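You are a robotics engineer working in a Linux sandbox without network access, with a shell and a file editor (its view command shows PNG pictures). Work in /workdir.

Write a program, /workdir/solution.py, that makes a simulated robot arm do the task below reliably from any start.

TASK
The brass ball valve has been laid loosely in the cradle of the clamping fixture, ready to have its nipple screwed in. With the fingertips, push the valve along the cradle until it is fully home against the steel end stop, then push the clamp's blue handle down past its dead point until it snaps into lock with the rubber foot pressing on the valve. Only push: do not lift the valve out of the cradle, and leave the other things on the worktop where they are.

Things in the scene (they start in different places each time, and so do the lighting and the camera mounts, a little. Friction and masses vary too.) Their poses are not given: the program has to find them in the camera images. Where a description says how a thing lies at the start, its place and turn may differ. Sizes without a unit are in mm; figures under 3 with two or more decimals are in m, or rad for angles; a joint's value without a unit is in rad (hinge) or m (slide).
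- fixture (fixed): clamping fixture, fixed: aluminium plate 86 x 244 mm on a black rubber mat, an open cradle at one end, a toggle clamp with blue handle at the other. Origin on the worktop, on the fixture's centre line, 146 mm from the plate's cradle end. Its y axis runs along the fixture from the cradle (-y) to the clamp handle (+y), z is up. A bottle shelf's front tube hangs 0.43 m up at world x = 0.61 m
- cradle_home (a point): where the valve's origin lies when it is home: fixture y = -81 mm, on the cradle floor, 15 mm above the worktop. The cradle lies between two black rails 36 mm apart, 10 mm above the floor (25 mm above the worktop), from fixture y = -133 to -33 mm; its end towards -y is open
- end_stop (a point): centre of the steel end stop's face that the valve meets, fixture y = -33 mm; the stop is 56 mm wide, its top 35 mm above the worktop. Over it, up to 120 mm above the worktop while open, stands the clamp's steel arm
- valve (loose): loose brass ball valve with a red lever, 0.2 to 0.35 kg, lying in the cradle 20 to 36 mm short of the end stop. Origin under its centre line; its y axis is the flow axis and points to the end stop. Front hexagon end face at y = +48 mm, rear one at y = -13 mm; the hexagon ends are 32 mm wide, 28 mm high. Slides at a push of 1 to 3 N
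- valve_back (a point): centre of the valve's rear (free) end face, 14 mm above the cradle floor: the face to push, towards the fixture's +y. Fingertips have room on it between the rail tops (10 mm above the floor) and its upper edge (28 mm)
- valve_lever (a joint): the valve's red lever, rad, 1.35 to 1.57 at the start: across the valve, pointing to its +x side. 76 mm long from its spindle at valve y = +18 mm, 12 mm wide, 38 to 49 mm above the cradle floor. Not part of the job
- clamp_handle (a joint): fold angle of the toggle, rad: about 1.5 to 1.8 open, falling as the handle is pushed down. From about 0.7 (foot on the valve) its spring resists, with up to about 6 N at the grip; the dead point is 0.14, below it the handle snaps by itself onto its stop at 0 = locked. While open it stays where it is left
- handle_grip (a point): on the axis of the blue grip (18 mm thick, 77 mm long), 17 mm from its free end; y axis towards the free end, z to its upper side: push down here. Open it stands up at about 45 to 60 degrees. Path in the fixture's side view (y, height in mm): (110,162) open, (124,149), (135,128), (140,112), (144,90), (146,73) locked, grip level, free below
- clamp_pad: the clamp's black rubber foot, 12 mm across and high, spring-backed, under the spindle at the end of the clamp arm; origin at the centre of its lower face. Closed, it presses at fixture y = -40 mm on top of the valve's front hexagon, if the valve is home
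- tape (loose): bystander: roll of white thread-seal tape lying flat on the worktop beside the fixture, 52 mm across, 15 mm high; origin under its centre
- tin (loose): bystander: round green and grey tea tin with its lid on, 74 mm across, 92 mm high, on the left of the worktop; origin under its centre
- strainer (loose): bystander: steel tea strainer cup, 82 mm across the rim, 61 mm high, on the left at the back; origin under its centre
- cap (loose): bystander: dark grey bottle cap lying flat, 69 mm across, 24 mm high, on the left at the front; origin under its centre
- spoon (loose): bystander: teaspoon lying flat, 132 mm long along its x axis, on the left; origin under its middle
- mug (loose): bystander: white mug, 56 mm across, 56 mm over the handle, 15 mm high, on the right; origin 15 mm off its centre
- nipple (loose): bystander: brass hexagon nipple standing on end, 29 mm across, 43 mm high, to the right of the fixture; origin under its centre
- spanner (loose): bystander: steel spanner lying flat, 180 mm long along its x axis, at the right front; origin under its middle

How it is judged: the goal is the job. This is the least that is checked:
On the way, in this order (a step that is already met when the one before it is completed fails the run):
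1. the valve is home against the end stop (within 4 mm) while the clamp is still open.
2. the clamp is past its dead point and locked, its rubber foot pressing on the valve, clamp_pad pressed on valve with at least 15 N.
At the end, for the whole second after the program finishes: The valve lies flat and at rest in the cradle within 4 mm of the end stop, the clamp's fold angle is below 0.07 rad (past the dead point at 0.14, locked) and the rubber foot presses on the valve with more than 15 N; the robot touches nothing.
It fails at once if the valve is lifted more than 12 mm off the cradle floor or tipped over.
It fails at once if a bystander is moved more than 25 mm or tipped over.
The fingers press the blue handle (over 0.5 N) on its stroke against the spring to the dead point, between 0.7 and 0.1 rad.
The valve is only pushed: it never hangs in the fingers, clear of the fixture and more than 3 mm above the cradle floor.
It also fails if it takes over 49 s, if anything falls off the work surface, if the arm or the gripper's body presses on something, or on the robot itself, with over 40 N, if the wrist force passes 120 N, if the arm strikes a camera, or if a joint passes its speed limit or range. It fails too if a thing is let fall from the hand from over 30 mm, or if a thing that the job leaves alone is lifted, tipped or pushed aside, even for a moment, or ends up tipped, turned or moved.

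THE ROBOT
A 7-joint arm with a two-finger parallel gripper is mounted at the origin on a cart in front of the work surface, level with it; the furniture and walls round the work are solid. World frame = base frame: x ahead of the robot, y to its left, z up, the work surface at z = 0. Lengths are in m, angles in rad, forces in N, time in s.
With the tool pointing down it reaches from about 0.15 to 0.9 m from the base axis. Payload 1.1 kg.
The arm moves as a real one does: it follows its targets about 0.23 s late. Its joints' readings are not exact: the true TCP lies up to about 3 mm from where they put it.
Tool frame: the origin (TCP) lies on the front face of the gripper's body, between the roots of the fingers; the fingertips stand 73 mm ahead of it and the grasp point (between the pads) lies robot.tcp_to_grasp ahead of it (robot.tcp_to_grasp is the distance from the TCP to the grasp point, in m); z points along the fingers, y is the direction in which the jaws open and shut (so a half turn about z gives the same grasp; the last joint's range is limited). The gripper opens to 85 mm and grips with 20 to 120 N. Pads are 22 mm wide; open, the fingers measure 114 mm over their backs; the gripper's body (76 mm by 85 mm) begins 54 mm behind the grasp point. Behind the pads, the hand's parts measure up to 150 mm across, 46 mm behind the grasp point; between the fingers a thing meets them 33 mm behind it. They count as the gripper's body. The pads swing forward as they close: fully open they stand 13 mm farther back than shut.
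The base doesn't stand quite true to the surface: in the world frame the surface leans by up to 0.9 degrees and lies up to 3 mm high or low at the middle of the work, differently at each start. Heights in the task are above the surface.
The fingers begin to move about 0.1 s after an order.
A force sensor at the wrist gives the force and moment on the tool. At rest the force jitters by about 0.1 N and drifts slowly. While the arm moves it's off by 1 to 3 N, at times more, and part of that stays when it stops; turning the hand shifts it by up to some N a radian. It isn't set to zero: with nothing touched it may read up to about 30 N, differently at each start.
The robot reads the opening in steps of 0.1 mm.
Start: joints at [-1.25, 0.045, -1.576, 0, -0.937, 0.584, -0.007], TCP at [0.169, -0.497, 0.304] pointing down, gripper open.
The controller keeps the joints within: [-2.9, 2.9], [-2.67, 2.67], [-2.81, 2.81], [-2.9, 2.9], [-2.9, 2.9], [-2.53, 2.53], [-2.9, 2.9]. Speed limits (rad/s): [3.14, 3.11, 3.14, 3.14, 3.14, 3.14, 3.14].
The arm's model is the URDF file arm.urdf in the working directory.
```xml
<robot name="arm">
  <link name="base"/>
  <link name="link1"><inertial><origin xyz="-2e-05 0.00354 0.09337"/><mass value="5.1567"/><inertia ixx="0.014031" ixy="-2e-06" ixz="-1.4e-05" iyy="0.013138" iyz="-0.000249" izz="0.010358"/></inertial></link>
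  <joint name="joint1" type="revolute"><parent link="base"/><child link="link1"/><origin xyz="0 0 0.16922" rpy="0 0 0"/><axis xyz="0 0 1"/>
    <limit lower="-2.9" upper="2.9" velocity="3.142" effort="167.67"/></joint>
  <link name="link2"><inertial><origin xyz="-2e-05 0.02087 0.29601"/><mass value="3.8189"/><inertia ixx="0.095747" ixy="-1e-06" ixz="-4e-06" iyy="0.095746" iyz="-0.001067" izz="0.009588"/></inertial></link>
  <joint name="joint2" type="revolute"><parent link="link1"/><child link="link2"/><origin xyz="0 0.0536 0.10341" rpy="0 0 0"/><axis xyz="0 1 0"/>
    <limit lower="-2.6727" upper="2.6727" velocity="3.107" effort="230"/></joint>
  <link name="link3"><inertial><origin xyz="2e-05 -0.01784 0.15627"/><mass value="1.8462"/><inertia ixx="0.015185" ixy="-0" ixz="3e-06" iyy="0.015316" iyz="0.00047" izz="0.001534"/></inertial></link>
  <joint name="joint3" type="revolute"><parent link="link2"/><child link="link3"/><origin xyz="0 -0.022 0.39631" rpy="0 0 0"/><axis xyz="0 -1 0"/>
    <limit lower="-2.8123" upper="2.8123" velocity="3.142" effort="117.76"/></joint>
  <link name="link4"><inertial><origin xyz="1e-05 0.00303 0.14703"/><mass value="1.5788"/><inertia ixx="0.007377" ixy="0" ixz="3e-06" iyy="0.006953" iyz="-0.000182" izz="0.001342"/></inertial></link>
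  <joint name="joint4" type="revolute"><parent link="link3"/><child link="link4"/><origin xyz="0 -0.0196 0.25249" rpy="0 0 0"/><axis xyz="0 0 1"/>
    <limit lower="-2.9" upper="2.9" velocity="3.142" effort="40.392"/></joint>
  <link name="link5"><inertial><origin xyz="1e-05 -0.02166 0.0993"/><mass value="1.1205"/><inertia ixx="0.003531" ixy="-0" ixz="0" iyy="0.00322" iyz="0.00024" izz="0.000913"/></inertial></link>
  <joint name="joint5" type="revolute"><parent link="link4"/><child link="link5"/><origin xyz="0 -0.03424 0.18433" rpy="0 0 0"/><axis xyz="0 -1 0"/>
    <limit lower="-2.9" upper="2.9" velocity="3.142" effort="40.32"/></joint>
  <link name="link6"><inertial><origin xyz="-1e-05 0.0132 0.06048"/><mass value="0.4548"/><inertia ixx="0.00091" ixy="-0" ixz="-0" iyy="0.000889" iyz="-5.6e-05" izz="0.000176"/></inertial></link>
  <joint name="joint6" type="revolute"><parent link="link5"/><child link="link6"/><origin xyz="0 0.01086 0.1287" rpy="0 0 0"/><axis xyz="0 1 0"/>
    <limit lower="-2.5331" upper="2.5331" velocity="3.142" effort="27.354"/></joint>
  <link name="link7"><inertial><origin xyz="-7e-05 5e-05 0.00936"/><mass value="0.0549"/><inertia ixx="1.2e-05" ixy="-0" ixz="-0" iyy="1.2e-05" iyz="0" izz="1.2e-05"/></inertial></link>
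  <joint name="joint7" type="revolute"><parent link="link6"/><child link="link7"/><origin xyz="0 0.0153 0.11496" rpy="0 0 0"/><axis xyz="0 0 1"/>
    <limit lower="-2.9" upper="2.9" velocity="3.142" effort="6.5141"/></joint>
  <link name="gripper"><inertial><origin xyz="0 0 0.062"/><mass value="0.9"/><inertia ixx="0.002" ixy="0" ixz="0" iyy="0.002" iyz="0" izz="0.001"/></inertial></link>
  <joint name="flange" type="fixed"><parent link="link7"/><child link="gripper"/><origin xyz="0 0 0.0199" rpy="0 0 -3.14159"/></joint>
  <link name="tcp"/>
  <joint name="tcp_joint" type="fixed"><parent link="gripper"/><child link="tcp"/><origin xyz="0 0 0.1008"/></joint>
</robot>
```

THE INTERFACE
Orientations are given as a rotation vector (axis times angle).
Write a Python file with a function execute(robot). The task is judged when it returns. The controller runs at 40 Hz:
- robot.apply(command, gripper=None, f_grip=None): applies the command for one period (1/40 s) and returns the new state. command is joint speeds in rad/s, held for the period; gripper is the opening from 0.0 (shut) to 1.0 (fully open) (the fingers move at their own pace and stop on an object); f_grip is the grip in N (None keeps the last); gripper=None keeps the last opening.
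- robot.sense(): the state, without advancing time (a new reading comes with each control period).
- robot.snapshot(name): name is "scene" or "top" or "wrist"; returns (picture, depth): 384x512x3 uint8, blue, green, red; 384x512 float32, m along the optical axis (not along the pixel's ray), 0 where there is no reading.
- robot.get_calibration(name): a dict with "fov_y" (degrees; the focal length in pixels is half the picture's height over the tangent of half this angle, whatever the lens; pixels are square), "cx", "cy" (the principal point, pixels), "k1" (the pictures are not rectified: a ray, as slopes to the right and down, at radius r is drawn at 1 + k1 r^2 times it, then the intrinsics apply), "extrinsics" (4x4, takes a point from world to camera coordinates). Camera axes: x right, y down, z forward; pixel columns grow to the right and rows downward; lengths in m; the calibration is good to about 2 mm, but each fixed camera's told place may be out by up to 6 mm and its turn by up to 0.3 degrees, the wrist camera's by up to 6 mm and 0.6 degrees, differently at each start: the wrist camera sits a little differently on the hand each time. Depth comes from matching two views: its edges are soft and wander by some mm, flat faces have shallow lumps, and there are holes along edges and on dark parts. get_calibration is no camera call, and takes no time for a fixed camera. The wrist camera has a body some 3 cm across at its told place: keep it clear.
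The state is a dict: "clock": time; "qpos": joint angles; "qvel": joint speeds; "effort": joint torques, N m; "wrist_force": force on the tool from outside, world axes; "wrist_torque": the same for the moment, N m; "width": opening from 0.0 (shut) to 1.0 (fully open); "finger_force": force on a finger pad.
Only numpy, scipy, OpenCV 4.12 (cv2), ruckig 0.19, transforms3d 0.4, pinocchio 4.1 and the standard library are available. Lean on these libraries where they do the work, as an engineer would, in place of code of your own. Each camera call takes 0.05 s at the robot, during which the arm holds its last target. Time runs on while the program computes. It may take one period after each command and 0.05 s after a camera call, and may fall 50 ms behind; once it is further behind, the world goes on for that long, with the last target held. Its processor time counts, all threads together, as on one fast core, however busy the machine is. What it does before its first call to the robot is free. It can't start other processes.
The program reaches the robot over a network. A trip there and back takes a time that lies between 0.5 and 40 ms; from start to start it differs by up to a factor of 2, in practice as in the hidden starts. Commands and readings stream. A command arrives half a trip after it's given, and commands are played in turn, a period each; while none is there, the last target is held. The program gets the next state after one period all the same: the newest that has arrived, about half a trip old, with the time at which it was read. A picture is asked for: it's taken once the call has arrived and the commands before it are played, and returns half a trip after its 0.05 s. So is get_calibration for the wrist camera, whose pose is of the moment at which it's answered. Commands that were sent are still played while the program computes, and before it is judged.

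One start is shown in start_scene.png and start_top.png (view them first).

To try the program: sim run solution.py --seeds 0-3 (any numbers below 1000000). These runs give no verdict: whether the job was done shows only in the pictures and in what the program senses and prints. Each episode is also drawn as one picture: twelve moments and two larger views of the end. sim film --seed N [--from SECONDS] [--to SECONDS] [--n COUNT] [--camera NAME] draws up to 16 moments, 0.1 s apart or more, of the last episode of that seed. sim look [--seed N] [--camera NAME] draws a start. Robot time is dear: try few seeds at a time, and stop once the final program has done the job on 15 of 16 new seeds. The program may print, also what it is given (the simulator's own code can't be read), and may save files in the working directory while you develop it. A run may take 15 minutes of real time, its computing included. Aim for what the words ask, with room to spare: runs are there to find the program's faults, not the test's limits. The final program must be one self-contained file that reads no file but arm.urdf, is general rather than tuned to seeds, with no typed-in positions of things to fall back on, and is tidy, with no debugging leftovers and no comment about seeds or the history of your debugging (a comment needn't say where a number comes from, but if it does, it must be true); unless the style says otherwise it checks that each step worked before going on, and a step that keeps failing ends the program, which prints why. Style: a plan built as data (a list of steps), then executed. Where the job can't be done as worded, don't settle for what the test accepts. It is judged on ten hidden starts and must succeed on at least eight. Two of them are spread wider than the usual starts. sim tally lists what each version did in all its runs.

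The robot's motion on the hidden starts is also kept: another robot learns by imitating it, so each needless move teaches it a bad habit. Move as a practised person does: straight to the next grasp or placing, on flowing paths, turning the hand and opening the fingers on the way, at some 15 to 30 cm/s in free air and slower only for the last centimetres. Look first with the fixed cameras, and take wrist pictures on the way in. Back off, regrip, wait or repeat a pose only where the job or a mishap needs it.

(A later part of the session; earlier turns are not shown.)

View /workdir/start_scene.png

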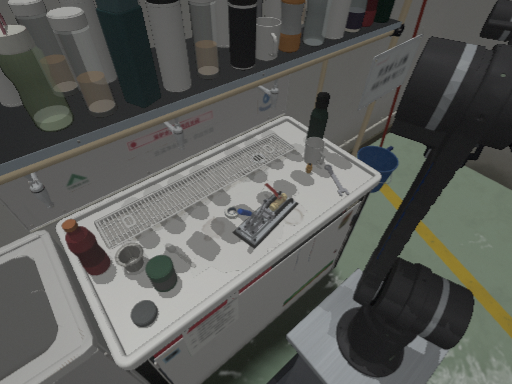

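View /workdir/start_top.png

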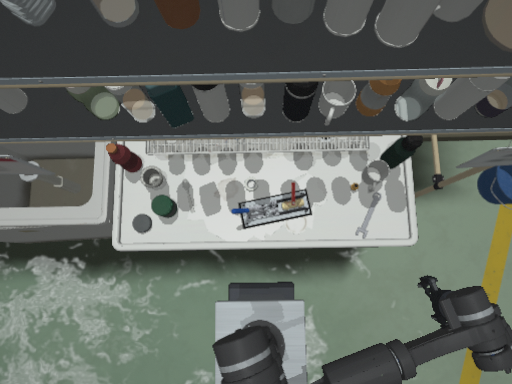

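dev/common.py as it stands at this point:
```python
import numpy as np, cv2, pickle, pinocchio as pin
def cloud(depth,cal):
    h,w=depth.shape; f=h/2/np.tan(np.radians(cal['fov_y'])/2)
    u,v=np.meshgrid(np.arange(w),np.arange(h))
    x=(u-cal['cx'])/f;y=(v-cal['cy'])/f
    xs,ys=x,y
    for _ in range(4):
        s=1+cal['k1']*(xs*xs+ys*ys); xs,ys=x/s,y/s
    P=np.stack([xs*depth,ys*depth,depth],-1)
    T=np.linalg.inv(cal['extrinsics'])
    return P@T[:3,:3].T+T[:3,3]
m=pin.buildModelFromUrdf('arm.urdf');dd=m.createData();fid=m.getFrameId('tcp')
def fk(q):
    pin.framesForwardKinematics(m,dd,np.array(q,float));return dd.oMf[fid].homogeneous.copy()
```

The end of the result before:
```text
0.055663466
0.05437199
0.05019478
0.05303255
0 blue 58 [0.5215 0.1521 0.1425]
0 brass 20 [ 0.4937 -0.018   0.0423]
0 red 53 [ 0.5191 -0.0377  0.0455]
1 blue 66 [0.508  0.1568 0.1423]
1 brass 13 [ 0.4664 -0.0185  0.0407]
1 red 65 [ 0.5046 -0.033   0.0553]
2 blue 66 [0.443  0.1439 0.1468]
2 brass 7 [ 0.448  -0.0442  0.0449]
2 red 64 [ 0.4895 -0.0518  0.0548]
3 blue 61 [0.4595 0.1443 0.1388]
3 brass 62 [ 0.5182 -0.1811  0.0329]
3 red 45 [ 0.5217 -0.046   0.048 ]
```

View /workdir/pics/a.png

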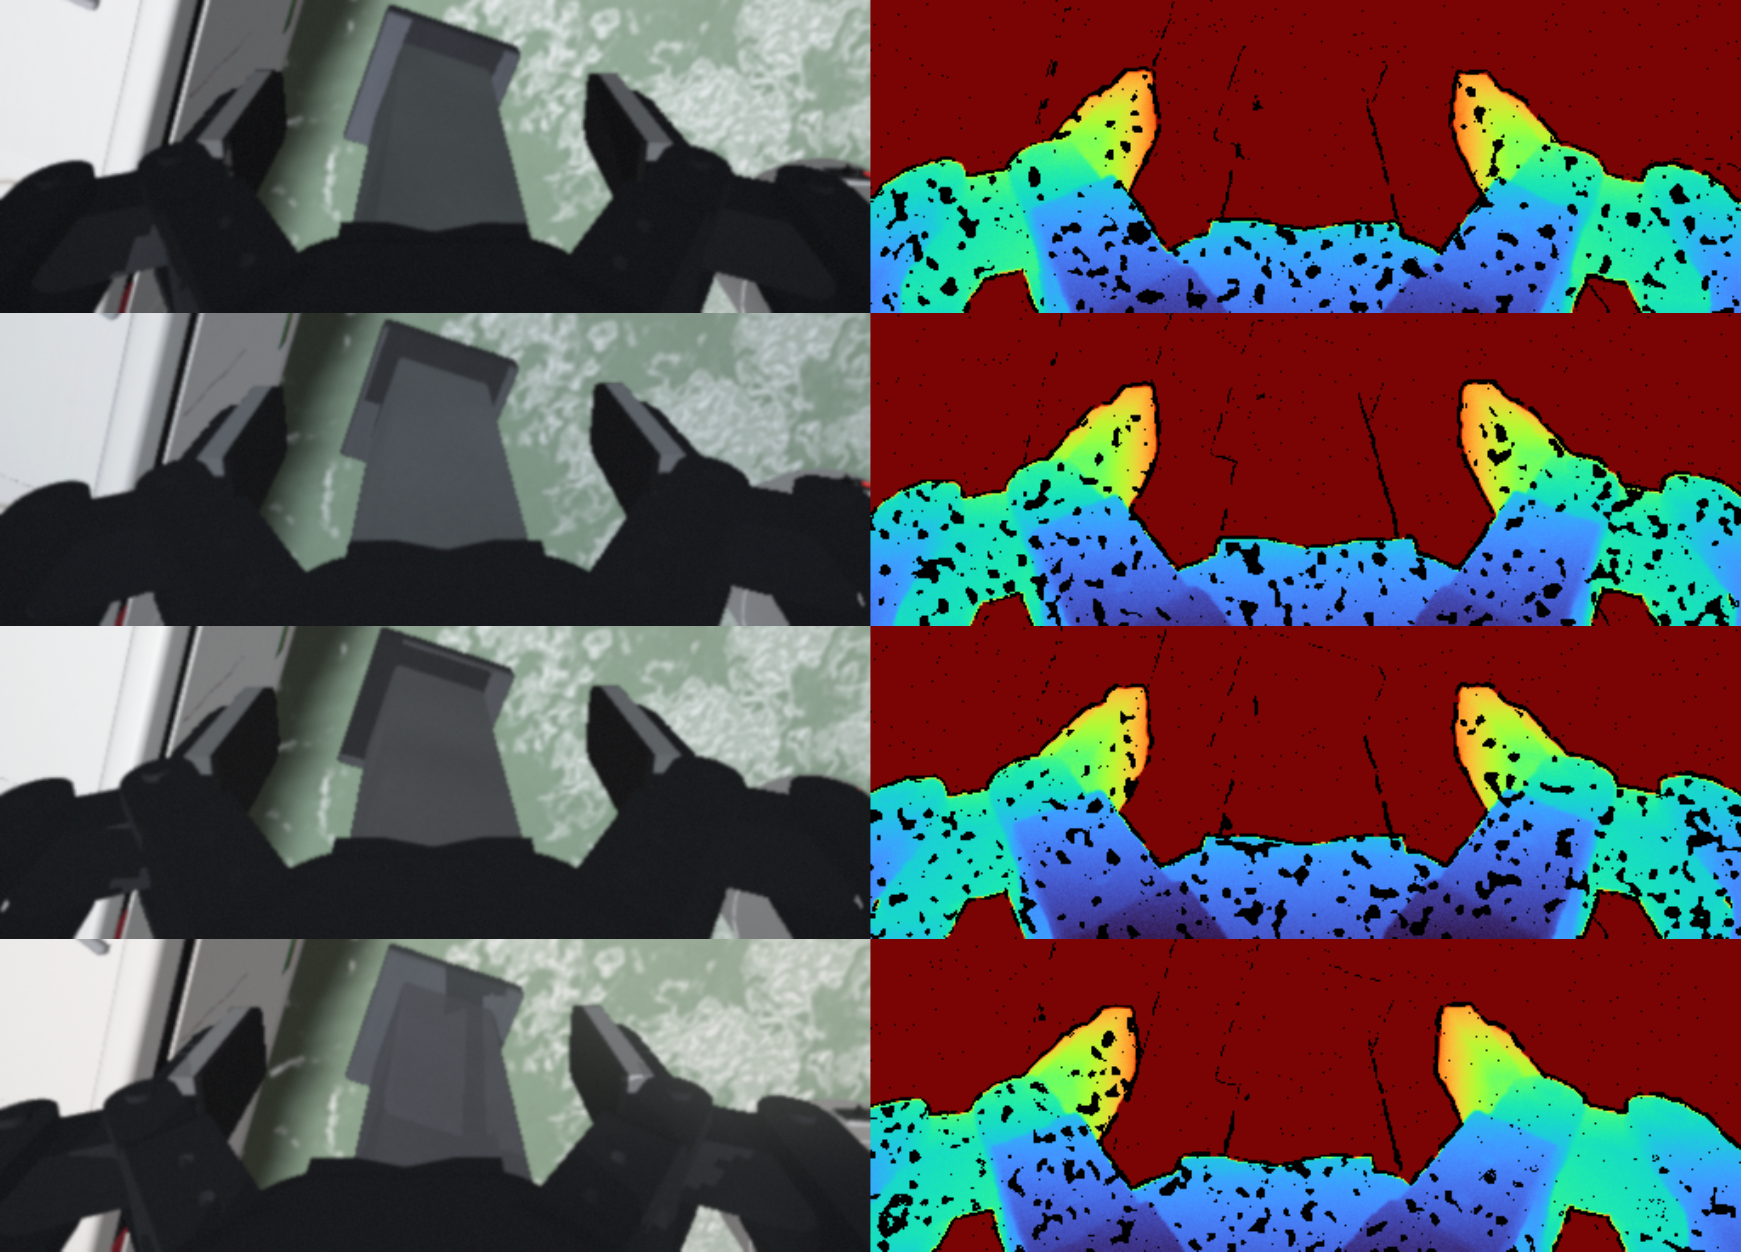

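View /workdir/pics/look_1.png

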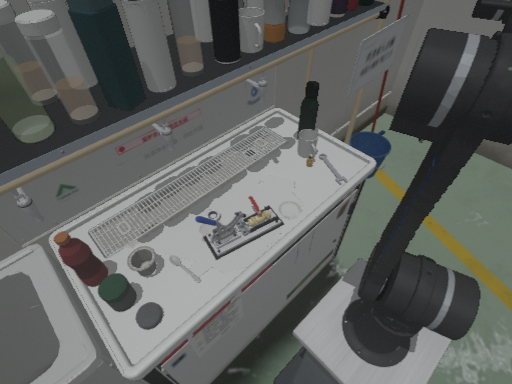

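```bash
cd /workdir; cat > dev/v3.py <<'E'
from common import *
side=np.zeros((800,900,3),'u1'); top=np.zeros((800,900,3),'u1')
for k in range(4):
    d=pickle.load(open(f'data/g{k}.pkl','rb'))
    for n in ('top','scene'):
        (im,dep),cal=d[n];P=cloud(dep,cal)
        ok=(dep>0)&(abs(P[...,1])<.3)&(P[...,0]>.1)&(P[...,0]<.99)&(P[...,2]>-.05)&(P[...,2]<.74)
        p=P[ok]; side[(750-p[:,2]*1000).astype(int),((p[:,0]-.1)*1000).astype(int)]=np.maximum(im[ok],60)
        ok=(dep>0)&(abs(P[...,1])<.64)&(P[...,0]>0)&(P[...,0]<.99)&(P[...,2]>.005)&(P[...,2]<.4)
        p=P[ok];o=np.argsort(p[:,2]);p=p[o]
        top[(790-p[:,0]*700).astype(int),(450-p[:,1]*700).astype(int)]=cv2.applyColorMap((p[:,2]/.4*255).astype('u1')[:,None],cv2.COLORMAP_TURBO)[:,0]
for x in range(0,900,100): cv2.line(side,(x,0),(x,800),(0,70,0))
for z in range(50,800,100): cv2.line(side,(0,z),(900,z),(0,70,0))
cv2.imwrite('pics/a.png',np.hstack([side,top]))
E
python dev/v3.py; for s in $(seq 10 33); do sim look --seed $s --camera top; done >/dev/null; ls pics
python - <<'E'
import cv2,numpy as np
a=[cv2.imread(f'/workdir/pics/look_{i}.png') for i in range(2,26)];print(a[0].shape)
a=[cv2.resize(x[110:270,100:430],None,fx=1.4,fy=1.4) for x in a]
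cv2.imwrite('/workdir/pics/b.png',np.vstack([np.hstack(a[i:i+4]) for i in range(0,24,4)]))
E
```

View /workdir/pics/a.png

View /workdir/pics/b.png

```text
a.png
look_1.png
look_10.png
look_11.png
look_12.png
look_13.png
look_14.png
look_15.png
look_16.png
look_17.png
look_18.png
look_19.png
look_20.png
look_21.png
look_22.png
look_23.png
look_24.png
look_25.png
look_26.png
look_3.png
look_4.png
look_5.png
look_6.png
look_7.png
look_8.png
look_9.png
w.png
[ WARN:0@0.015] global loadsave.cpp:275 findDecoder imread_('/workdir/pics/look_2.png'): can't open/read file: check file path/integrity
Traceback (most recent call last):
  File "<stdin>", line 2, in <module>
AttributeError: 'NoneType' object has no attribute 'shape'
```

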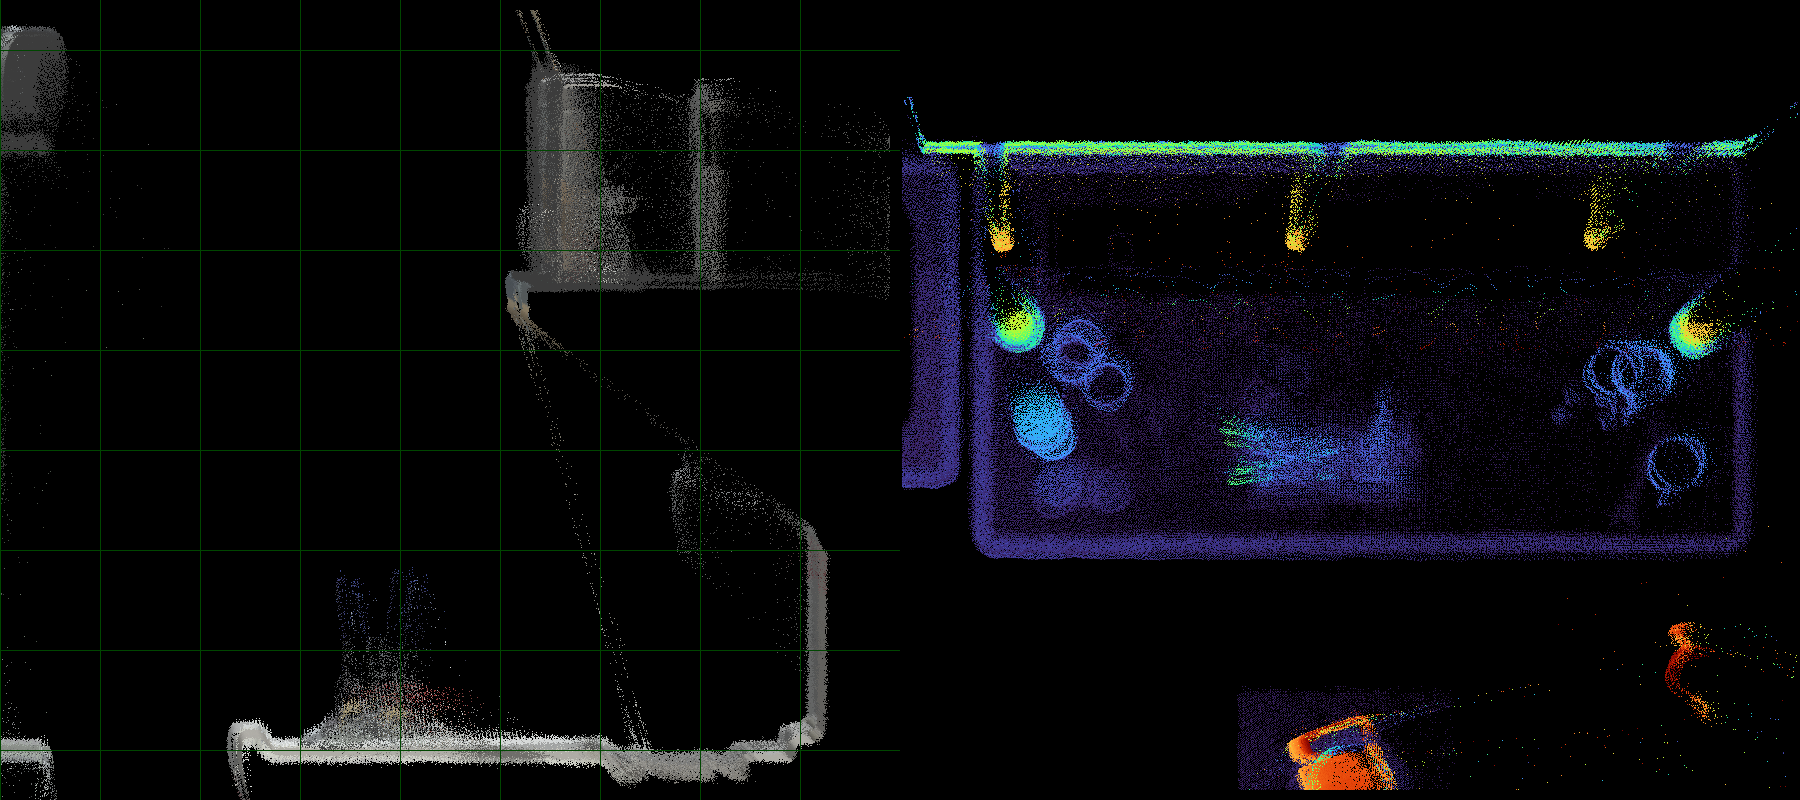

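```text
The path /workdir/pics/b.png does not exist. Please provide a valid path.
```

```bash
cd /workdir; python - <<'E'
import cv2,numpy as np
a=[cv2.imread(f'/workdir/pics/look_{i}.png') for i in range(3,27)];print(a[0].shape)
a=[cv2.resize(x[110:270,100:430],None,fx=1.4,fy=1.4) for x in a]
cv2.imwrite('/workdir/pics/b.png',np.vstack([np.hstack(a[i:i+4]) for i in range(0,24,4)]))
E
```

View /workdir/pics/b.png

```text
(384, 512, 3)
```

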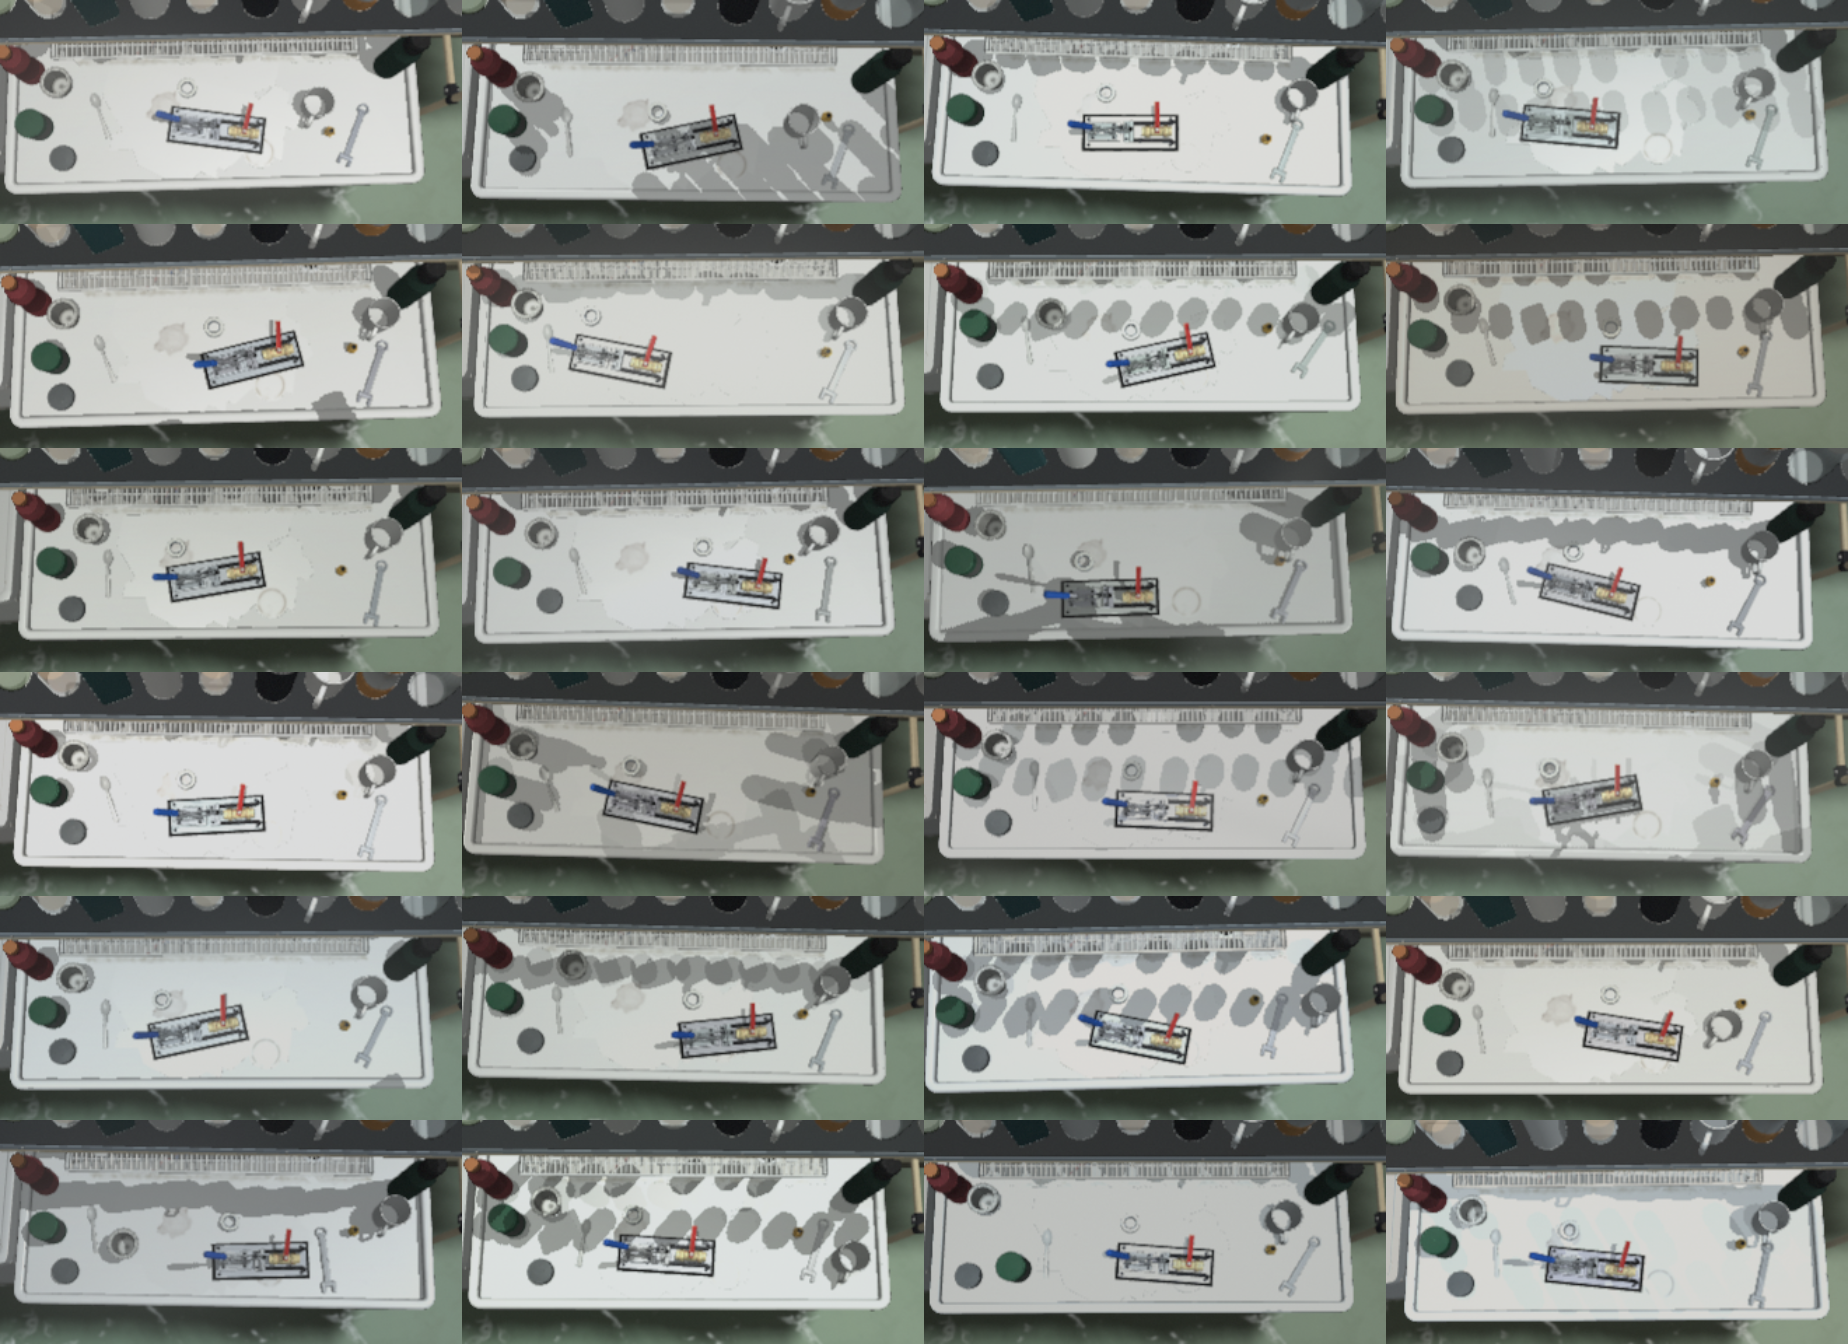

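```bash
cd /workdir; cat > dev/v4.py <<'E'
from common import *
rows=[]
for k in range(4):
    d=pickle.load(open(f'data/g{k}.pkl','rb'))
    (im,dep),cal=d['wrist']; cal=dict(cal); cal['extrinsics']=cal['extrinsics']@fk(d['s']['qpos'])
    P=cloud(dep,cal)[(dep>0)&(dep<.2)]*1000
    r=[]
    for a,b,sel in ((1,2,P[:,2]>-99),(0,2,P[:,2]>-99),(1,0,P[:,2]>30)):
        W=800 if a==1 else 300
        I=np.zeros((450,W,3),'u1')
        for g in range(0,800,50): cv2.line(I,(g,0),(g,450),(0,60,0));cv2.line(I,(0,g),(800,g),(0,60,0))
        p=P[sel];u=(p[:,a]*5+W/2).astype(int);v=(p[:,b]*5+(50 if b==2 else 200)).astype(int);ok=(u>=0)&(u<W)&(v>=0)&(v<450)
        I[v[ok],u[ok]]=255;r.append(I)
    rows.append(np.hstack(r))
cv2.imwrite('pics/a.png',np.vstack(rows[:4]))
E
python dev/v4.py
cat > dev/explore.py <<'E'
import numpy as np, cv2, pickle, os, pinocchio as pin
exec(open('dev/common.py').read())
def execute(robot):
    s=robot.sense(); q=s['qpos'].copy(); D={'log':[], 'pics':[]}
    D['wrist0']=(robot.snapshot('wrist'),robot.get_calibration('wrist'),s)
    (im,dep),cal=D['top']=robot.snapshot('top'),robot.get_calibration('top')
    P=cloud(dep,cal);h=cv2.cvtColor(im,cv2.COLOR_BGR2HSV)
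    roi=(P[...,0]>.35)&(P[...,0]<.62)&(abs(P[...,1])<.35)&(dep>0)&(h[...,1]>80)&(h[...,2]>40)
    b=np.median(P[roi&(abs(h[...,0]-110.)<12)&(P[...,2]>.09)&(P[...,2]<.2)],0)
    r=np.median(P[roi&((h[...,0]<6)|(h[...,0]>172))&(P[...,2]>.03)&(P[...,2]<.08)],0)
    yaw=np.arctan2(*(b-r)[1::-1])-np.arctan2(.19,-.033)
    R=pin.rpy.rpyToMatrix(0,0,yaw); o=r-R@[.033,-.09,0]; o[2]=0
    D['fix']=(o,yaw); print(o,yaw)
    Rt=R@np.array([[0,-1,0],[-1,0,0],[0,0,-1.]]).T
    def step(T,g):
        nonlocal q
        qn=q.copy()
        for _ in range(3):
            C=fk(qn);J=pin.computeFrameJacobian(m,dd,qn,fid,pin.LOCAL_WORLD_ALIGNED)
            e=np.r_[T[:3,3]-C[:3,3],pin.log3(T[:3,:3]@C[:3,:3].T)]
            qn+=J.T@np.linalg.solve(J@J.T+1e-5*np.eye(6),e)
        s=robot.apply((qn-q)*40,gripper=g);q=qn;D['log'].append((q.copy(),s));return s
    def shot(cal=True):
        s0=robot.sense();p=robot.snapshot('wrist');s1=robot.sense();c=robot.get_calibration('wrist');s2=robot.sense()
        D['pics'].append((p,c,s0,s1,s2));print('shot',s0['clock'],s1['clock'],s2['clock'])
    def go(p,t,g=None,at=None,hold=24):
        A=fk(q);B=o+R@p+[0,0,.073];w=pin.log3(Rt@A[:3,:3].T);n=int(t*40)
        for i in range(1,n+1+hold):
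            u=min(i/n,1);u=u**3*(10-15*u+6*u*u);T=np.eye(4);T[:3,3]=A[:3,3]+u*(B-A[:3,3]);T[:3,:3]=pin.exp3(w*u)@A[:3,:3]
            step(T,g)
            if at and i==int(at*n): shot()
        shot();print(q.round(2))
    go([0,-.17,.17],2.5,at=.75)
    go([0,-.15,.11],1)
    go([0,-.15,.07],1,g=0)
    go([0,-.1,.2],1,g=.1)
    go([0,.03,.21],1,at=.6)
    k=0
    while os.path.exists(f'data/e{k}.pkl'): k+=1
    pickle.dump(D,open(f'data/e{k}.pkl','wb'))
E
sim run dev/explore.py --seeds 0-1
python - <<'E'
import pickle,cv2,numpy as np
D=pickle.load(open('/workdir/data/e0.pkl','rb'))
a=[p[0][0] for p in D['pics']]
z=cv2.applyColorMap(np.clip((D['pics'][2][0][1]-.1)/.2*255,0,255).astype('u1'),cv2.COLORMAP_TURBO); z[D['pics'][2][0][1]==0]=0
a.append(z)
cv2.imwrite('/workdir/pics/b.png',np.vstack([np.hstack(a[:4]),np.hstack(a[4:])]))
E
```

View /workdir/pics/a.png

View /workdir/pics/b.png

```text
seed 0: ran (11.28 s)
  peaks (forces smoothed over 0.04 s; joint_speed as a share of its limit): {'wrist_N': 1.04, 'joint_speed': 0.36}
  printed:
    [0.48878368 0.06147106 0.        ] -0.18204181173843903
    shot 1.9833 2.0333 2.0333
    shot 3.2583 3.3167 3.3167
    [-0.24 -0.05 -1.79 -0.   -0.93  0.47  1.52]
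    shot 4.9167 4.9667 4.9667
    [-0.19  0.01 -1.87 -0.   -0.88  0.39  1.56]
    shot 6.5667 6.625 6.625
    [-0.19  0.06 -1.91  0.   -0.83  0.34  1.56]
    shot 8.225 8.275 8.275
    [-0.09 -0.06 -1.74 -0.   -0.95  0.51  1.67]
    shot 8.875 8.9333 8.9333
    shot 9.9333 9.9833 9.9833
    [ 0.17  0.   -1.66 -0.   -0.94  0.54  1.93]
seed 1: ran (11.27 s)
  peaks (forces smoothed over 0.04 s; joint_speed as a share of its limit): {'wrist_N': 0.99, 'joint_speed': 0.27}
  printed:
    [0.48237284 0.0372655  0.        ] 0.19281059438809245
    shot 1.9833 2.0333 2.0333
    shot 3.2583 3.3083 3.3083
    [-0.25  0.1  -1.65 -0.   -0.89  0.51  1.12]
    shot 4.9083 4.9667 4.9667
    [-0.22  0.13 -1.74  0.   -0.84  0.43  1.16]
    shot 6.5667 6.6167 6.6167
    [-0.22  0.18 -1.78 -0.   -0.8   0.38  1.16]
    shot 8.2167 8.2667 8.275
    [-0.13  0.02 -1.67  0.   -0.93  0.53  1.25]
    shot 8.875 8.925 8.925
    shot 9.925 9.975 9.975
    [ 0.13 -0.05 -1.71  0.   -0.96  0.53  1.51]
seed 0 drawn, picture: /workdir/pics/film_6_0.png
seed 1 drawn, picture: /workdir/pics/film_6_1.png
2 run
```

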